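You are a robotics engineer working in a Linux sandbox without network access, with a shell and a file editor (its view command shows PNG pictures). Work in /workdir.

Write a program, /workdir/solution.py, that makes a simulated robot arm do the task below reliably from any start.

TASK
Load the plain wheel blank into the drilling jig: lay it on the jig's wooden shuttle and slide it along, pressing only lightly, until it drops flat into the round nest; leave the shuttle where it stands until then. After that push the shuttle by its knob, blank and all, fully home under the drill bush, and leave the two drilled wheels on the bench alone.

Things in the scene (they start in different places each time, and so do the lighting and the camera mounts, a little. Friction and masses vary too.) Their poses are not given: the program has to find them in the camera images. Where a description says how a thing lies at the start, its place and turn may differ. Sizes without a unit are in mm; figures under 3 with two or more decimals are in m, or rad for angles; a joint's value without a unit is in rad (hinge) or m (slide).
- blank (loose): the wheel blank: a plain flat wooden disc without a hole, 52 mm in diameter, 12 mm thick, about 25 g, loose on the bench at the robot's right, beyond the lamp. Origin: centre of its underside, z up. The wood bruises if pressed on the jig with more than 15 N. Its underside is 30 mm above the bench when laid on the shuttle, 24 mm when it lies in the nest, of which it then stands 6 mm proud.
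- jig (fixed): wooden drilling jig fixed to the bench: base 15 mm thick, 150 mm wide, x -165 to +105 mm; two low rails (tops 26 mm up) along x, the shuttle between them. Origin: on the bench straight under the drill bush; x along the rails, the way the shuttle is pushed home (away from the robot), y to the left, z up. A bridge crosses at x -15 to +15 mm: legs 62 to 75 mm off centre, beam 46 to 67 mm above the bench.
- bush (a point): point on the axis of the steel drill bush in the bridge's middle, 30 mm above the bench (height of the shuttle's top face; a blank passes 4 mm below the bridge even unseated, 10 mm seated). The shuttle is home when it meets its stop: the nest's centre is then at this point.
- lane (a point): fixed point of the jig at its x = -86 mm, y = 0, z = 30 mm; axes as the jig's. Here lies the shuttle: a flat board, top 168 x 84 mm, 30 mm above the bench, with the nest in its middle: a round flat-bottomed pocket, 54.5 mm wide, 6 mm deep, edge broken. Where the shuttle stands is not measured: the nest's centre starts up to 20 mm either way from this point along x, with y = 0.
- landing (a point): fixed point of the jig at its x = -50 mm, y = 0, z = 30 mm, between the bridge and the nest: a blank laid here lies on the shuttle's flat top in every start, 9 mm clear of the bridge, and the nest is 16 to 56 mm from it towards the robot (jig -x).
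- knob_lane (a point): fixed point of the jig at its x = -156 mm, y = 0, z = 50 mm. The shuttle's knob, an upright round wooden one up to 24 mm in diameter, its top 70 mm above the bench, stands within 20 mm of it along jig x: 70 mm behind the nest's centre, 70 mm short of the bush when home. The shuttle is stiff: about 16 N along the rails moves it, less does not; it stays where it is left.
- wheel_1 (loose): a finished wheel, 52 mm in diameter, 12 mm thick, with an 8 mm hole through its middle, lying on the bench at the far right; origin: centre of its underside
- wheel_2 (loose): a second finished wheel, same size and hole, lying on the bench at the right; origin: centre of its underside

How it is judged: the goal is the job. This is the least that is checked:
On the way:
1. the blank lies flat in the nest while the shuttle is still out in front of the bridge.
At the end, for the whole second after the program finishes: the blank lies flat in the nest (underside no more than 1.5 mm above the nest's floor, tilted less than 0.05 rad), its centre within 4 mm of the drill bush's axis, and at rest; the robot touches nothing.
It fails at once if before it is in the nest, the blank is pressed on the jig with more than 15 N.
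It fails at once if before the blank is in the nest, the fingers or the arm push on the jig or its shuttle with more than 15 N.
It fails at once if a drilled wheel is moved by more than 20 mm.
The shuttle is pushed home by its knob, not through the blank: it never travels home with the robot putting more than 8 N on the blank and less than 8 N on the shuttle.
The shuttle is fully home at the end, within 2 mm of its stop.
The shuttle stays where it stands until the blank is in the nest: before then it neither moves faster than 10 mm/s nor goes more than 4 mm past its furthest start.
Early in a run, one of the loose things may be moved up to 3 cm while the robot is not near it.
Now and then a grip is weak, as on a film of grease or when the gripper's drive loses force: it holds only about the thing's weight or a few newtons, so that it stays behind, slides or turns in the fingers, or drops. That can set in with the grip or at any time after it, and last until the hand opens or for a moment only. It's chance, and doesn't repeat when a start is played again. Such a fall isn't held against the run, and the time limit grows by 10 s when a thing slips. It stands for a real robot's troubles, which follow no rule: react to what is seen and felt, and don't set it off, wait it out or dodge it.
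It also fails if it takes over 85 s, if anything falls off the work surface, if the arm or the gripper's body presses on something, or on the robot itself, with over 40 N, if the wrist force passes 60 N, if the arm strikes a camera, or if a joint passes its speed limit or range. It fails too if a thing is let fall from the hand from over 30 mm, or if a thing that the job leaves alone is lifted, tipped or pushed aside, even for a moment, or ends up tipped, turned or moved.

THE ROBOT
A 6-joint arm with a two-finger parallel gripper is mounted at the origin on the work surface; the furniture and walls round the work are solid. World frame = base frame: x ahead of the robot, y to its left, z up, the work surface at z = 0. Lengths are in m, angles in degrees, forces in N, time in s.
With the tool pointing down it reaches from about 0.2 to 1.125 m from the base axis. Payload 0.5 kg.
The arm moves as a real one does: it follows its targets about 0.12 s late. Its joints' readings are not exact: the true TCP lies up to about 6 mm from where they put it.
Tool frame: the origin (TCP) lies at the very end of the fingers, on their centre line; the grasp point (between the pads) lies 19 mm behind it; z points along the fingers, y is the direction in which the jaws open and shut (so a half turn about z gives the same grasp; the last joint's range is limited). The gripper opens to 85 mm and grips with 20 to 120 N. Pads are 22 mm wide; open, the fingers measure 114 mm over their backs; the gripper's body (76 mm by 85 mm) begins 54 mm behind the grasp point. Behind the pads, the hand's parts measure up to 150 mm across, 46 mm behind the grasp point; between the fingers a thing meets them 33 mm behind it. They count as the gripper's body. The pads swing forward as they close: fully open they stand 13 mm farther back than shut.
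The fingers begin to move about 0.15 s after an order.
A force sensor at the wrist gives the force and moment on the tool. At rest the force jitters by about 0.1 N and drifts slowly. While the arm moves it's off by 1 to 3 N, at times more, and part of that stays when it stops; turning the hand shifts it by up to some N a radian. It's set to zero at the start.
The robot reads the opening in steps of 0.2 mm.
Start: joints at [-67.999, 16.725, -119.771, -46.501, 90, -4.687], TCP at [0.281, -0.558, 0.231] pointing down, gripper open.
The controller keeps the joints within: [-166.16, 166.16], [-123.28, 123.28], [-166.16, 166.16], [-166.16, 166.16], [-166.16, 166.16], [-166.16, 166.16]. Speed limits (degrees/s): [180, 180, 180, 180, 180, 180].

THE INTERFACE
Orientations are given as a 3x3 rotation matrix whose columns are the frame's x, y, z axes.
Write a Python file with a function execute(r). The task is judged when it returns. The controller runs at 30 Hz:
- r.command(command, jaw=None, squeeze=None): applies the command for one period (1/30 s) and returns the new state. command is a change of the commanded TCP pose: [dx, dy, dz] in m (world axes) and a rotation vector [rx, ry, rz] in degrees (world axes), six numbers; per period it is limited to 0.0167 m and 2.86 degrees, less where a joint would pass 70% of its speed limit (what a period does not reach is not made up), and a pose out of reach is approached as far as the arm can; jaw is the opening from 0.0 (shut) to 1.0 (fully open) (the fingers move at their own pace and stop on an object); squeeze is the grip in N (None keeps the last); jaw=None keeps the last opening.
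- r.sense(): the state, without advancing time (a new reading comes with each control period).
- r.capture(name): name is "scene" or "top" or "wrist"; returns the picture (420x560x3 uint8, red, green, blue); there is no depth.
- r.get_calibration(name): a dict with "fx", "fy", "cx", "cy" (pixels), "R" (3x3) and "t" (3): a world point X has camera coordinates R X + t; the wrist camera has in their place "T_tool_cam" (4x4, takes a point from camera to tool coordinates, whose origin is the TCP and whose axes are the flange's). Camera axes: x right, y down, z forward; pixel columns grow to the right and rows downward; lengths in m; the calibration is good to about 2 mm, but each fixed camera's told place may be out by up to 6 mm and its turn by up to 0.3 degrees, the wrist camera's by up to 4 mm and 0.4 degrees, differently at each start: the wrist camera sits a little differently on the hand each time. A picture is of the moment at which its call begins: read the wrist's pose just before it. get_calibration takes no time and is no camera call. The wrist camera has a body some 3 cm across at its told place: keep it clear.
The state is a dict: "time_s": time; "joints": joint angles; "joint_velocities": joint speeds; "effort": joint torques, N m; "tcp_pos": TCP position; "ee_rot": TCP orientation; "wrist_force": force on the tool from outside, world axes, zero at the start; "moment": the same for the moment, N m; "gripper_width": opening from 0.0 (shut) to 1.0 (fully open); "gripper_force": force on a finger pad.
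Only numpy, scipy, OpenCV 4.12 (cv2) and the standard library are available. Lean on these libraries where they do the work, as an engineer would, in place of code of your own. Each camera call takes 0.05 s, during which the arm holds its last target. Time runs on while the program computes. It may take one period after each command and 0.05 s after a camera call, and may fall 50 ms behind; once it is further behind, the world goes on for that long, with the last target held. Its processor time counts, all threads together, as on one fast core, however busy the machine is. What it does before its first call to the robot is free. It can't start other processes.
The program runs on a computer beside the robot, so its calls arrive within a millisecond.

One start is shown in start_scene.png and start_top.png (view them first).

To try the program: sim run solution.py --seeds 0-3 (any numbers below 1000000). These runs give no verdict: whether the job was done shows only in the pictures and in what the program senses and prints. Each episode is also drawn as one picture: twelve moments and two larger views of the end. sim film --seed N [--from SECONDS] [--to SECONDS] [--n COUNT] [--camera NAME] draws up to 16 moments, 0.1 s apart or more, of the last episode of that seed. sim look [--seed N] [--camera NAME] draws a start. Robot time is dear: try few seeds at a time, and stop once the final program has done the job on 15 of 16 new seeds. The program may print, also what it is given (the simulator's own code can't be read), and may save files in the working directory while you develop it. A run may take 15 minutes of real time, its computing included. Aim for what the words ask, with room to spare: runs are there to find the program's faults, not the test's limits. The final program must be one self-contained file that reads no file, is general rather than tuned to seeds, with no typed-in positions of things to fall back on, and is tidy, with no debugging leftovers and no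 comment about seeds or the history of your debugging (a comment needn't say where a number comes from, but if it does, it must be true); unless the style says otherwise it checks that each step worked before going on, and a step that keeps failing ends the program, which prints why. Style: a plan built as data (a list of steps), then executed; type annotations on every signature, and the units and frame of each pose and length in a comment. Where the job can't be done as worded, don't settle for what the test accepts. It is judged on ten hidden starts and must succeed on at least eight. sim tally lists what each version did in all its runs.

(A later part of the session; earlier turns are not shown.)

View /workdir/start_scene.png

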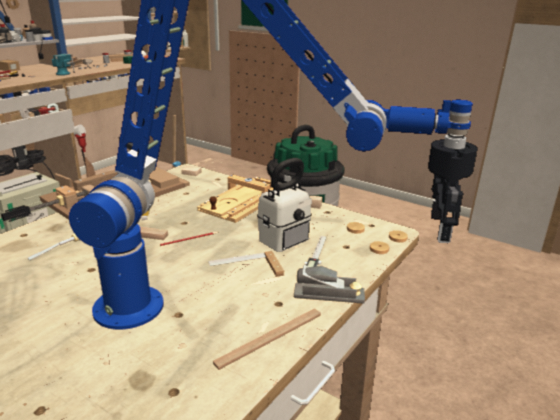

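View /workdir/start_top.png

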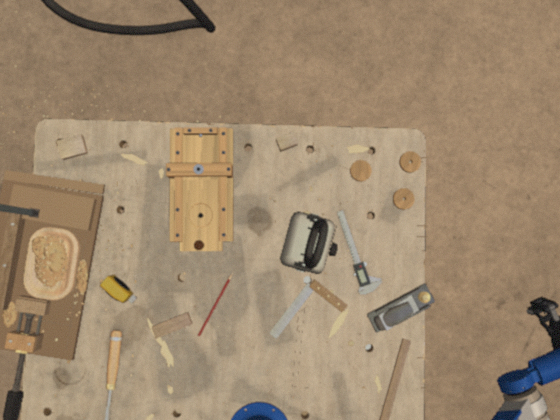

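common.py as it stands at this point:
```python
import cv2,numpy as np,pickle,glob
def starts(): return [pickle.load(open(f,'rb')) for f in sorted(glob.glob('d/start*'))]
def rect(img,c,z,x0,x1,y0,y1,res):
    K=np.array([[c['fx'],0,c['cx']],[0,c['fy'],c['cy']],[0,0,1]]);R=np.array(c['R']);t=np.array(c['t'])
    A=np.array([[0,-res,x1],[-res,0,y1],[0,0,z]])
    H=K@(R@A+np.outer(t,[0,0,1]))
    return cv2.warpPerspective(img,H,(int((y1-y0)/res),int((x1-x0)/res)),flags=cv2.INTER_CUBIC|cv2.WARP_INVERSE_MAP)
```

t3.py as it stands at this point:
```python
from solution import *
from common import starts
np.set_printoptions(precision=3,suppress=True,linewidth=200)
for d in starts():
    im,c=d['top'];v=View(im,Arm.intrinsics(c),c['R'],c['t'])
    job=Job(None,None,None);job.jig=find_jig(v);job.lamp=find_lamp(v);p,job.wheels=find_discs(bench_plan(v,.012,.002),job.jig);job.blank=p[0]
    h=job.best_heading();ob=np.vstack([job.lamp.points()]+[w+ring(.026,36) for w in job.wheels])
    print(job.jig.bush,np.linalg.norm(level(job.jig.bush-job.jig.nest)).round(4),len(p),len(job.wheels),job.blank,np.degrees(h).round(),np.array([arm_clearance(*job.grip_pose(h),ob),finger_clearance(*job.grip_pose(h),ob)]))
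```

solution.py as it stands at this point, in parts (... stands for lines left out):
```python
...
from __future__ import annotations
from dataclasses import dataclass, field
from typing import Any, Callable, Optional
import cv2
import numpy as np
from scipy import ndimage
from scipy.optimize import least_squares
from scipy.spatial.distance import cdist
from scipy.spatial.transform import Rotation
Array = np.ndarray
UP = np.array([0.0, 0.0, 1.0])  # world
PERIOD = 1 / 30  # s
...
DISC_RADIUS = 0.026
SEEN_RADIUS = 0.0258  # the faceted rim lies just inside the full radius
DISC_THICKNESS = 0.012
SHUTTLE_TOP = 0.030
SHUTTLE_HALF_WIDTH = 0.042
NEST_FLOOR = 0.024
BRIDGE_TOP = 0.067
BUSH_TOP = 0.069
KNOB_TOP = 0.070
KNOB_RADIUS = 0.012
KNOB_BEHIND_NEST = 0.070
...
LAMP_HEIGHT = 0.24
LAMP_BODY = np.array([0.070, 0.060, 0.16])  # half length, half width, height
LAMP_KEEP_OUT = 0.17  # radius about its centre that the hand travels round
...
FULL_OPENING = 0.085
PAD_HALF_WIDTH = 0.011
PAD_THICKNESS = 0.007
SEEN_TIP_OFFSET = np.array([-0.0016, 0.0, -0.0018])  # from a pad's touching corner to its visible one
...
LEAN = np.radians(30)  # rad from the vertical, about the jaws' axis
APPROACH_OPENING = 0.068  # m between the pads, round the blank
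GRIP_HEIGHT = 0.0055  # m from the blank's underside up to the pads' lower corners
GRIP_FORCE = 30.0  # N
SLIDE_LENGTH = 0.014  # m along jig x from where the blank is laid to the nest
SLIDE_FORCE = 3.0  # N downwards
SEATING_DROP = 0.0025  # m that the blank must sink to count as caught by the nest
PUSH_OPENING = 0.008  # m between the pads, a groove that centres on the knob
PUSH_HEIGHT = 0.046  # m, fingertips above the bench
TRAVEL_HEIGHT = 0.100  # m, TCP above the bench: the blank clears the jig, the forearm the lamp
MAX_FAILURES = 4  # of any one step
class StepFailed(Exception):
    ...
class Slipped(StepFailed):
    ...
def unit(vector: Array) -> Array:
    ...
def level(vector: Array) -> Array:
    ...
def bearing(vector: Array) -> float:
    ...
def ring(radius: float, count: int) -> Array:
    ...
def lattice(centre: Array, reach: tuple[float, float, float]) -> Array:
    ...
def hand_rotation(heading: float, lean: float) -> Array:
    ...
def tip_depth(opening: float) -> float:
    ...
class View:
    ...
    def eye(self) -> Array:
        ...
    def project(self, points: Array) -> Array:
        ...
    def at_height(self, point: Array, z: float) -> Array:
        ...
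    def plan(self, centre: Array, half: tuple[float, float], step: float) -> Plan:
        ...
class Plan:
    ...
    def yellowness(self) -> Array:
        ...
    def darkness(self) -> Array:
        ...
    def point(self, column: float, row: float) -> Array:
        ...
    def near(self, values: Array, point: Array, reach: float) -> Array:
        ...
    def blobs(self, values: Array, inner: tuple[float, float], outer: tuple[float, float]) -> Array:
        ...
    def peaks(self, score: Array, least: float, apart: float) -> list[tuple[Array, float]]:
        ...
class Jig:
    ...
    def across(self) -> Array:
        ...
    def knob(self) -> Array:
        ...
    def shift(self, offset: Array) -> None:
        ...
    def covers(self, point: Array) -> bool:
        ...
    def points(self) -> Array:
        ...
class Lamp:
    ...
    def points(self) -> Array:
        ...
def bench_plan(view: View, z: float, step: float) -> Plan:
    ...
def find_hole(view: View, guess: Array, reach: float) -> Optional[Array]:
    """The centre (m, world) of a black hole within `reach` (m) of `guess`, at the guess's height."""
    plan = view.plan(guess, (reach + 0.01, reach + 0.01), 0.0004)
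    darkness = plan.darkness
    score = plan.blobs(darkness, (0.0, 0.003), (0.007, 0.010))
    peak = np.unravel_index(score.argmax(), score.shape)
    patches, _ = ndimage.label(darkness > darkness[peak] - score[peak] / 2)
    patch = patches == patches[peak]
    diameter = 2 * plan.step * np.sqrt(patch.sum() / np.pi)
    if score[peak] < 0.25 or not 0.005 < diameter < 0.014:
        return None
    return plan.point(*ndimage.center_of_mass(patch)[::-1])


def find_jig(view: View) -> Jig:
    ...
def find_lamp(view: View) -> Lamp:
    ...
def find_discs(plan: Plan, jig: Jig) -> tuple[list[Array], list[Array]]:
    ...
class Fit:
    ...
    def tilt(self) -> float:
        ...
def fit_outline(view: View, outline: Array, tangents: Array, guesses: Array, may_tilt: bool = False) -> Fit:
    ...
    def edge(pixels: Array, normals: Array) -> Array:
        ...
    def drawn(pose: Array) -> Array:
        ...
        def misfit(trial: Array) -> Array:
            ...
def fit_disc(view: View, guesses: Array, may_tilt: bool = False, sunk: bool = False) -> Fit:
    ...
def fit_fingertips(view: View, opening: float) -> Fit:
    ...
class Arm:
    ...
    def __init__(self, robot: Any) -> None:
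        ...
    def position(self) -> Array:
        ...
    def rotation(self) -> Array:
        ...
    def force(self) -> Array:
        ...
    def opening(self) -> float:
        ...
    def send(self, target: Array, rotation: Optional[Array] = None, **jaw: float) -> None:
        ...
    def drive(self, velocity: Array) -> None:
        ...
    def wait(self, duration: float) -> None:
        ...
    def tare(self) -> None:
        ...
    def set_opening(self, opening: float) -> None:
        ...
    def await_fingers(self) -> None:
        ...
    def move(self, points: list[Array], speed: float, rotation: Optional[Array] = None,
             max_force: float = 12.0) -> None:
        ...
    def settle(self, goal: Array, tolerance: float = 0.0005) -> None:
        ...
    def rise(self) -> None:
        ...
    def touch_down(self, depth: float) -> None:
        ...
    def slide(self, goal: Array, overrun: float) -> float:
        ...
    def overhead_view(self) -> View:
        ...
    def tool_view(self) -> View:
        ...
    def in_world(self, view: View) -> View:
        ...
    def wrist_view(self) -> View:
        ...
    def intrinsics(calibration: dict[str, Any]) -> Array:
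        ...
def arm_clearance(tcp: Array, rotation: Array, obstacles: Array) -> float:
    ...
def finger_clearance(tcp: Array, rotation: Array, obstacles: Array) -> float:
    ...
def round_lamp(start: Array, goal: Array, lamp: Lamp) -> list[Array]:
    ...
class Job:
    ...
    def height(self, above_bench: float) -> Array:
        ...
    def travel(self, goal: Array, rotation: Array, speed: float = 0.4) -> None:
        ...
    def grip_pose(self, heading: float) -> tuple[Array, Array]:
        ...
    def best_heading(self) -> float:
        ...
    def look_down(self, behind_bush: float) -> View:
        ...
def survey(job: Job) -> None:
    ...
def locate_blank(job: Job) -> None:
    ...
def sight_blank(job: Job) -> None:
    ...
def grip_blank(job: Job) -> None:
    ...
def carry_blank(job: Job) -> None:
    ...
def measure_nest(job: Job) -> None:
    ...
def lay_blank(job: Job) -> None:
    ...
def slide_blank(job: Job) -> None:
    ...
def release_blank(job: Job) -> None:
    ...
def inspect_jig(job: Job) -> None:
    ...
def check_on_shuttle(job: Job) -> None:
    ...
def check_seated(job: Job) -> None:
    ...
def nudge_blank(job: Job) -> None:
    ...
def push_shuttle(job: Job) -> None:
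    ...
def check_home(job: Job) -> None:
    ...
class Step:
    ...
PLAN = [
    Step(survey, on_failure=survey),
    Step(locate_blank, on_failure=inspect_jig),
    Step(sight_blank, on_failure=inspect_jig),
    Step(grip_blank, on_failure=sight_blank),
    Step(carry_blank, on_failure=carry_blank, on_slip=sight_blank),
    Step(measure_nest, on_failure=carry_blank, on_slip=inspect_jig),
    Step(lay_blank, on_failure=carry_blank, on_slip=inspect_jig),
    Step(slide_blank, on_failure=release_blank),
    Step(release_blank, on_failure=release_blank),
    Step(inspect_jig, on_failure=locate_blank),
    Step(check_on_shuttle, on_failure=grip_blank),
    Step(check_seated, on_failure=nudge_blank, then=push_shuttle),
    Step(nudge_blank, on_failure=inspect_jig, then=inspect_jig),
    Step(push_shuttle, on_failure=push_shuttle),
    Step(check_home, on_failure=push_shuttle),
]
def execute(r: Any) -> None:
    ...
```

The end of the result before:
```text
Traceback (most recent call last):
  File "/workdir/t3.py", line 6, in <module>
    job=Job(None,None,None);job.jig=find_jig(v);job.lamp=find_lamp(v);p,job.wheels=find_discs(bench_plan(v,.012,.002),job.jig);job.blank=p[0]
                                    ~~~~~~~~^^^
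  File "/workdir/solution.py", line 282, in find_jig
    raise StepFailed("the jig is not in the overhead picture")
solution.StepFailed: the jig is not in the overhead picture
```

```bash
cd /workdir; cat > t4.py <<'E'
import solution
from solution import *
from common import starts
o=solution.find_hole
def fh(view,guess,reach):
    plan = view.plan(guess, (reach + 0.01, reach + 0.01), 0.0004)
    darkness = plan.darkness
    score = plan.blobs(darkness, (0.0, 0.003), (0.007, 0.010))
    peak = np.unravel_index(score.argmax(), score.shape)
    patches, _ = ndimage.label(darkness > darkness[peak] - score[peak] / 2)
    patch = patches == patches[peak]
    print(peak[0],peak[1],round(score[peak],2),round(2e3 * plan.step * np.sqrt(patch.sum() / np.pi),1),end=' | ');return guess
solution.find_hole=fh
for d in starts():
    im,c=d['top'];v=View(im,Arm.intrinsics(c),c['R'],c['t']);find_jig(v);print()
E
python3 t4.py
```

```text
39 39 0.6 4.8 | 39 36 1.13 6.4 | 
38 39 0.66 4.6 | 42 36 1.15 6.1 | 
39 38 0.57 4.3 | 42 35 1.12 6.6 | 
36 37 0.66 3.1 | 43 38 1.24 5.7 | 
38 39 0.6 4.9 | 42 37 1.07 6.4 | 
37 37 0.68 4.8 | 45 33 1.23 6.0 | 
39 39 0.52 4.9 | 42 41 0.8 6.7 | 
39 37 0.62 5.1 | 43 38 1.21 5.6 | 
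39 40 0.65 4.9 | 42 38 1.09 6.1 | 
40 37 0.63 5.2 | 41 38 1.13 6.4 | 
38 36 0.55 5.1 | 42 39 0.83 8.0 | 
40 40 0.64 4.0 | 46 35 1.14 6.4 | 
36 36 0.63 4.3 | 42 37 1.22 5.6 | 
37 39 0.54 4.0 | 44 38 0.79 7.8 | 
37 37 0.64 4.5 | 43 39 1.19 6.0 | 
37 37 0.57 4.0 | 43 38 0.76 8.3 | 
37 38 0.65 3.8 | 43 37 1.04 5.7 | 
37 39 0.53 5.5 | 41 35 0.81 8.1 | 
38 39 0.6 2.7 | 45 36 1.05 5.9 | 
38 39 0.49 4.9 | 43 34 0.81 7.2 |
```

```bash
cd /workdir; python3 - <<'E'
s=open('solution.py').read()
s=s.replace("darkness > darkness[peak] - score[peak] / 2","darkness > cv2.blur(darkness, (13, 13))[peak] - score[peak] / 2").replace("not 0.005 < diameter < 0.014","not 0.004 < diameter < 0.016")
open('solution.py','w').write(s)
E
python3 t3.py && cat solution.py hook.py > dev.py && sim run dev.py --seeds 2
```

```text
[0.595 0.149 0.069] 0.0932 1 2 [ 0.542 -0.234  0.012] -23.0 [0.066 0.045]
[0.569 0.177 0.069] 0.0736 1 2 [ 0.664 -0.214  0.012] -18.0 [0.086 0.048]
[0.541 0.209 0.069] 0.1023 1 2 [ 0.632 -0.102  0.012] -9.0 [0.068 0.095]
[0.597 0.187 0.069] 0.0823 1 2 [ 0.628 -0.142  0.012] -13.0 [0.071 0.071]
[0.589 0.147 0.069] 0.1034 1 2 [ 0.638 -0.122  0.012] -11.0 [0.08  0.106]
[0.537 0.235 0.069] 0.0817 1 2 [ 0.59  -0.16   0.012] -15.0 [0.051 0.073]
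[0.594 0.229 0.069] 0.0662 1 2 [ 0.644 -0.27   0.012] -53.0 [0.053 0.027]
[0.596 0.167 0.069] 0.0935 1 2 [ 0.52  -0.256  0.012] -26.0 [0.07 0.04]
[0.564 0.263 0.069] 0.0708 1 2 [ 0.48  -0.288  0.012] -31.0 [0.052 0.049]
[0.533 0.228 0.069] 0.0772 1 2 [ 0.608 -0.13   0.012] -12.0 [0.052 0.075]
[0.594 0.173 0.069] 0.0852 1 2 [ 0.664 -0.22   0.012] -18.0 [0.066 0.029]
[0.543 0.185 0.069] 0.1002 1 2 [ 0.588 -0.192  0.012] -18.0 [0.065 0.069]
[0.604 0.19  0.069] 0.0915 1 2 [ 0.608 -0.234  0.012] -21.0 [0.062 0.044]
[0.595 0.204 0.069] 0.1028 1 2 [ 0.658 -0.172  0.012] -15.0 [0.102 0.086]
[0.59  0.241 0.069] 0.0802 1 2 [ 0.586 -0.092  0.012] -9.0 [0.032 0.051]
[0.599 0.231 0.069] 0.0831 1 2 [ 0.61  -0.068  0.012] -6.0 [0.048 0.072]
[0.598 0.235 0.069] 0.0811 1 2 [ 0.638 -0.244  0.012] -31.0 [0.054 0.026]
[0.562 0.178 0.069] 0.0971 1 2 [ 0.58  -0.104  0.012] -10.0 [0.032 0.05 ]
[0.606 0.239 0.069] 0.0672 1 2 [ 0.64  -0.108  0.012] -10.0 [0.077 0.102]
[0.55  0.236 0.069] 0.0934 1 2 [ 0.616 -0.164  0.012] -15.0 [0.068 0.073]
seed 2: ran (47.87 s, 0.47 s of it while the program computed)
  peaks (forces smoothed over 0.04 s; joint_speed as a share of its limit): {'wrist_N': 37.02, 'joint_speed': 0.4}
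  printed:
    locate_blank 0.0-0.3 Fmax 0.1 
       fit sight_blank [ 632.7 -136.6    8.1] [0. 0.] 0.98
    sight_blank 0.3-3.0 Fmax 3.4 
       fit grip_blank [-2.4  0.2 -0.2] [0. 0.] 1.0
       fit grip_blank [ 634.2 -136.5    6.9] [-0.2  0.6] 0.99
    grip_blank 3.0-9.1 Fmax 3.1 
    carry_blank 9.1-12.5 Fmax 2.9 
       fit measure_nest [491.6 213.4  99.8] [-0.1  0.4] 0.98
    measure_nest 12.5-12.8 Fmax 0.8 [ 5.  -0.  -7.1][510.7 202.7  18.9]
    lay_blank 12.8-16.6 Fmax 2.5 
    slide_blank 16.6-22.9 Fmax 5.8 sunk 5.7
    release_blank 22.9-23.4 Fmax 5.1 
       fit inspect_jig [515.  200.7  38.6] [ 6.1 -2.8] 0.92
    inspect_jig 23.4-25.3 Fmax 1.7 
    check_seated 25.3-25.3 Fmax 0.0 off [ 2.9 -1.2] h 43.6
    25.3 s, check_seated: the blank lies 3.2 mm from the nest, tilted 6.7 degrees
    nudge_blank 25.3-34.9 Fmax 9.4 sunk 66.0
       fit inspect_jig [512.4 202.4  36. ] [-1.  -3.3] 0.93
    inspect_jig 34.9-36.1 Fmax 7.0 
    check_seated 36.1-36.1 Fmax 0.0 off [-0.  -0.2] h 41.0
    push_shuttle 36.1-45.4 Fmax 37.4 short 0.0
       fit check_home [590.4 183.3  33.4] [0. 0.] 1.0
    Done: the blank lies 2.3 mm from the bush's axis.
    check_home 45.4-46.5 Fmax 1.5 
seed 2 drawn, picture: /workdir/pics/film_24_2.png
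1 run
```

```bash
cd /workdir; cat > show.py <<'E'
import sys,glob,pickle
from solution import *
def load(n): return [pickle.load(open(f,'rb')) for f in sorted(glob.glob('d/run_*'))[-n:]]
def crop(f,z=4,h=70):
    tag,im,K,R,t,o,c,turn,sup,g=f;v=View(im,K,R,t);p=v.project(c+Rotation.from_rotvec(turn).apply(o));m=v.project(c).astype(int)
    big=cv2.resize(np.uint8(np.clip(im[:,:,::-1]*1.3,0,255)),None,fx=z,fy=z,interpolation=cv2.INTER_CUBIC)
    for q in p[::2]: cv2.circle(big,tuple(((q+.5)*z).astype(int)),1,(255,0,0),-1)
    big=cv2.getRectSubPix(big,(2*h*z,2*h*z),(float(m[0]*z),float(m[1]*z)));return cv2.putText(big,tag,(3,15),0,.5,(0,0,255))
def sheet(ims,n):
    while len(ims)%n: ims.append(ims[0]*0)
    cv2.imwrite('m.png',np.vstack([np.hstack(ims[i:i+n]) for i in range(0,len(ims),n)]))
def trace(rec,tag,every=4):
    np.set_printoptions(precision=1,suppress=True,linewidth=200)
    L=[l for l in rec['log'] if l[0]==tag];c=np.cumsum([l[1][:3] for l in L],0);p0=L[0][2]['tcp_pos'];x=unit(level(L[0][2]['ee_rot'][:,0]));B=np.c_[x,np.cross(UP,x),UP]
    for i in range(0,len(L),every): s=L[i][2];print('%.2f'%s['time_s'],c[i]@B*1e3,(s['tcp_pos']-p0)@B*1e3,s['wrist_force']@B)
E
python3 -c "
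from show import *
r=load(1)[0];sheet([crop(f) for f in r['fits'] if f[0] in('inspect_jig','check_home')],3)
trace(r,'slide_blank');print();trace(r,'push_shuttle',8)"
```

View /workdir/m.png

```text
16.68 [ 0.3  0.  -0. ] [0. 0. 0.] [-0.4 -0.6  2.2]
16.81 [ 1.5  0.  -0. ] [-0.  0. -0.] [-0.2 -0.5  2.1]
16.94 [ 2.7  0.  -0.1] [-0. -0. -0.] [-0.2 -0.4  2.3]
17.07 [ 3.9  0.  -0.1] [ 0.3  0.2 -0. ] [-0.6 -0.1  2.8]
17.21 [ 5.1 -0.2 -0.2] [2.1 1.1 0. ] [-0.8  0.1  0.9]
17.34 [ 6.3 -0.7 -0.2] [3.6 1.5 0. ] [-0.5  0.7  0.6]
17.48 [ 7.3 -1.1 -0.4] [ 5.6  0.5 -0. ] [-0.2 -0.1  0.1]
17.61 [ 8.1 -1.1 -0.5] [ 7.2 -0.5 -0.1] [-0.   0.2  1.2]
17.74 [ 8.8 -0.8 -0.6] [ 8.3 -0.9 -0.1] [-0.3 -0.2  0.8]
17.88 [ 9.4 -0.5 -0.7] [ 9.1 -0.8 -0.2] [-0.6 -0.   1.2]
18.01 [ 9.9 -0.2 -0.7] [ 9.8 -0.5 -0.2] [-0.5 -0.3  1.4]
18.14 [10.4  0.  -0.8] [10.3 -0.2 -0.3] [-0.4 -0.   1.4]
18.27 [10.8  0.1 -0.9] [10.8  0.  -0.4] [-0.3  0.1  1.5]
18.41 [11.2  0.1 -0.9] [11.1  0.2 -0.5] [-0.4  0.1  1.6]
18.54 [11.6  0.  -1. ] [11.4  0.3 -0.5] [-0.5  0.1  1.1]
18.68 [11.9 -0.1 -1.1] [11.8  0.2 -0.6] [-0.2  0.1  1. ]
18.81 [12.2 -0.1 -1.2] [12.3 -0.  -0.7] [-0.1  0.4  1. ]
18.94 [12.5 -0.1 -1.3] [12.6 -0.1 -0.8] [-0.3  0.6  0.8]
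19.07 [12.8  0.  -1.4] [12.8 -0.1 -0.9] [-0.4  0.   0.7]
19.21 [13.   0.1 -1.5] [13.  -0.1 -1.1] [-0.2  0.2 -0.3]
19.34 [13.   0.1 -1.9] [13.  -0.1 -1.4] [-0.1  0.1 -0.3]
19.48 [13.   0.1 -2.3] [12.9 -0.2 -1.8] [ 0.1  0.3 -0.3]
19.61 [13.   0.1 -2.7] [12.9 -0.2 -2.1] [ 0.8  0.4 -0.1]
19.74 [13.   0.1 -3.1] [12.9 -0.2 -2.4] [ 0.1  0.3 -0.3]
19.88 [13.   0.1 -3.5] [13.2 -0.1 -2.8] [-0.2  0.3 -0.4]
20.01 [13.   0.1 -3.9] [13.3  0.  -3.2] [-0.1 -0.  -0.5]
20.14 [13.   0.1 -4.3] [13.5  0.1 -3.5] [ 0.1  0.3 -0.5]
20.27 [13.   0.1 -4.7] [13.6  0.2 -3.9] [-0.   0.2 -0.5]
20.41 [13.   0.1 -5.1] [13.7  0.2 -4.3] [-0.   0.1 -0.5]
20.54 [13.   0.  -5.5] [13.7  0.2 -4.7] [ 0.   0.2 -0.6]
20.68 [13.   0.  -5.9] [13.8  0.3 -5. ] [-0.1  0.3 -0.5]
20.81 [13.   0.  -6.3] [13.8  0.3 -5.4] [-0.2  0.1 -0.5]
20.94 [13.1 -0.  -6.6] [13.9  0.3 -5.6] [-0.8 -0.5  1.9]
21.07 [13.4 -0.1 -6.6] [13.9  0.3 -5.7] [-0.8 -0.7  3.1]
21.21 [13.6 -0.2 -6.6] [13.9  0.3 -5.7] [-1.  -0.9  4.2]
21.34 [13.9 -0.3 -6.5] [13.9  0.3 -5.8] [-1.  -1.   4.9]
21.48 [14.2 -0.4 -6.3] [13.9  0.3 -5.8] [-2.1  0.1  5.2]
21.61 [14.4 -0.4 -6.2] [13.9  0.3 -5.8] [-2.4  0.4  5.1]
21.74 [14.7 -0.4 -6.1] [13.9  0.3 -5.8] [-2.4  0.5  5.1]
21.88 [15.  -0.3 -6. ] [13.9  0.2 -5.8] [-2.4  0.6  5.2]
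22.01 [15.2 -0.3 -5.8] [13.9  0.2 -5.8] [-2.6  0.7  5.1]
22.14 [15.5 -0.2 -5.7] [13.9  0.2 -5.8] [-2.8  0.9  5. ]
22.27 [15.8 -0.1 -5.6] [13.9  0.2 -5.8] [-1.9  1.3  5.1]
22.41 [16.  -0.  -5.5] [14.   0.2 -5.6] [-2.4  1.2  2.4]
22.54 [16.2  0.  -5.7] [15.5 -0.2 -5.6] [-2.1  0.4  1.1]
22.68 [15.9  0.  -5.7] [15.5 -0.2 -5.7] [-3.1  0.3  3.9]
22.81 [15.6  0.  -5.6] [15.5 -0.2 -5.7] [-3.2  0.4  3.8]

36.32 [0. 0. 0.] [0. 0. 0.] [-0.3  0.5  0.2]
36.58 [-37.5   0.1   0. ] [-14.4  -3.9  -5.3] [ 1.4  0.9 -0. ]
36.85 [-93.5   0.1   0. ] [-73.7  -4.5  -6.6] [-0.   0.9 -0.7]
37.12 [-99.5   0.1  -4.8] [-99.   -2.3  -4.3] [ 0.3  0.3 -0.3]
37.38 [-99.5   0.1 -27. ] [-98.1  -0.3 -14.7] [-0.5  1.3  0.3]
37.65 [-99.5   0.1 -49.2] [-99.   -0.9 -41.4] [0.4 0.5 0.5]
37.92 [-99.5   0.1 -54. ] [-99.7  -1.3 -55.3] [-0.2 -0.   0.1]
38.18 [-99.7   0.5 -54.7] [-99.6  -0.9 -55.4] [-0.   0.1 -0. ]
38.45 [-99.9   0.5 -55.2] [-99.9  -0.7 -56.7] [-0. -0. -0.]
38.72 [-95.7   0.6 -55.2] [-100.    -0.8  -56.8] [-0.3 -0.   0. ]
38.98 [-90.9   0.6 -55.1] [-95.5  -0.3 -57. ] [ 0.2  0.  -0.3]
39.25 [-86.1   0.6 -55.1] [-88.6  -0.7 -56.7] [-0.4 -0.   0.1]
39.52 [-81.3   0.6 -55. ] [-88.1  -0.8 -57.3] [-14.6   0.9  13.1]
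39.78 [-73.1   0.7 -54.9] [-83.8  -0.9 -57.3] [-16.4   1.1  14.6]
40.05 [-63.8   0.8 -54.7] [-75.4  -0.9 -57.2] [-17.5   0.6  11.5]
40.32 [-54.4   0.8 -54.6] [-66.1  -0.9 -57.3] [-16.9   0.9  11.2]
40.58 [-45.1   0.9 -54.5] [-57.   -0.9 -57.3] [-16.7   0.3  10.9]
40.85 [-35.8   0.9 -54.3] [-47.8  -0.9 -57.3] [-16.5   0.   11.2]
41.12 [-26.4   1.  -54.2] [-38.6  -0.9 -57.3] [-16.8  -0.1  10.6]
41.38 [-17.1   1.  -54. ] [-29.4  -0.9 -57.3] [-17.   -0.4  10.3]
41.65 [-10.2   1.1 -53.9] [-21.1  -0.9 -57.3] [-16.4  -0.5   9.8]
41.92 [ -6.9   1.1 -53.7] [-16.5  -0.9 -57.3] [-16.3  -0.1   9.4]
42.18 [ -5.2   1.1 -53.6] [-14.4  -0.9 -57.3] [-16.2  -0.1   8.8]
42.45 [ -3.6   1.2 -53.4] [-13.   -0.9 -57.3] [-16.2  -0.3   8.6]
42.72 [ -2.    1.2 -53.3] [-11.5  -0.9 -57.3] [-16.4  -0.3   8. ]
42.98 [ -0.4   1.3 -53.1] [-10.   -0.9 -57.3] [-16.3  -0.5   7.6]
43.25 [  1.2   1.3 -53. ] [ -8.5  -0.9 -57.3] [-16.4  -0.4   7.3]
43.52 [  2.8   1.4 -52.9] [ -7.1  -0.9 -57.3] [-16.4  -0.1   7.2]
43.78 [  4.4   1.4 -52.7] [ -6.1  -0.9 -57.3] [-18.8  -0.    9.3]
44.05 [  6.    1.5 -52.6] [ -6.1  -0.9 -57.4] [-23.1  -0.9  14.2]
44.32 [  7.6   1.5 -52.4] [ -6.   -0.9 -57.6] [-27.5  -2.   19.7]
44.58 [  8.2   1.6 -52.3] [ -5.9  -0.8 -57.7] [-29.6  -1.7  21. ]
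44.85 [  6.3   1.4 -52.5] [ -5.9  -0.8 -57.7] [-29.4  -1.6  21. ]
45.12 [ -5.    0.6 -53.9] [ -6.1  -0.9 -57.3] [-17.9   4.9   4.5]
45.38 [-13.2  -0.1 -54.9] [ -6.8  -2.1 -55.9] [-0.6  0.6 -0.3]
```

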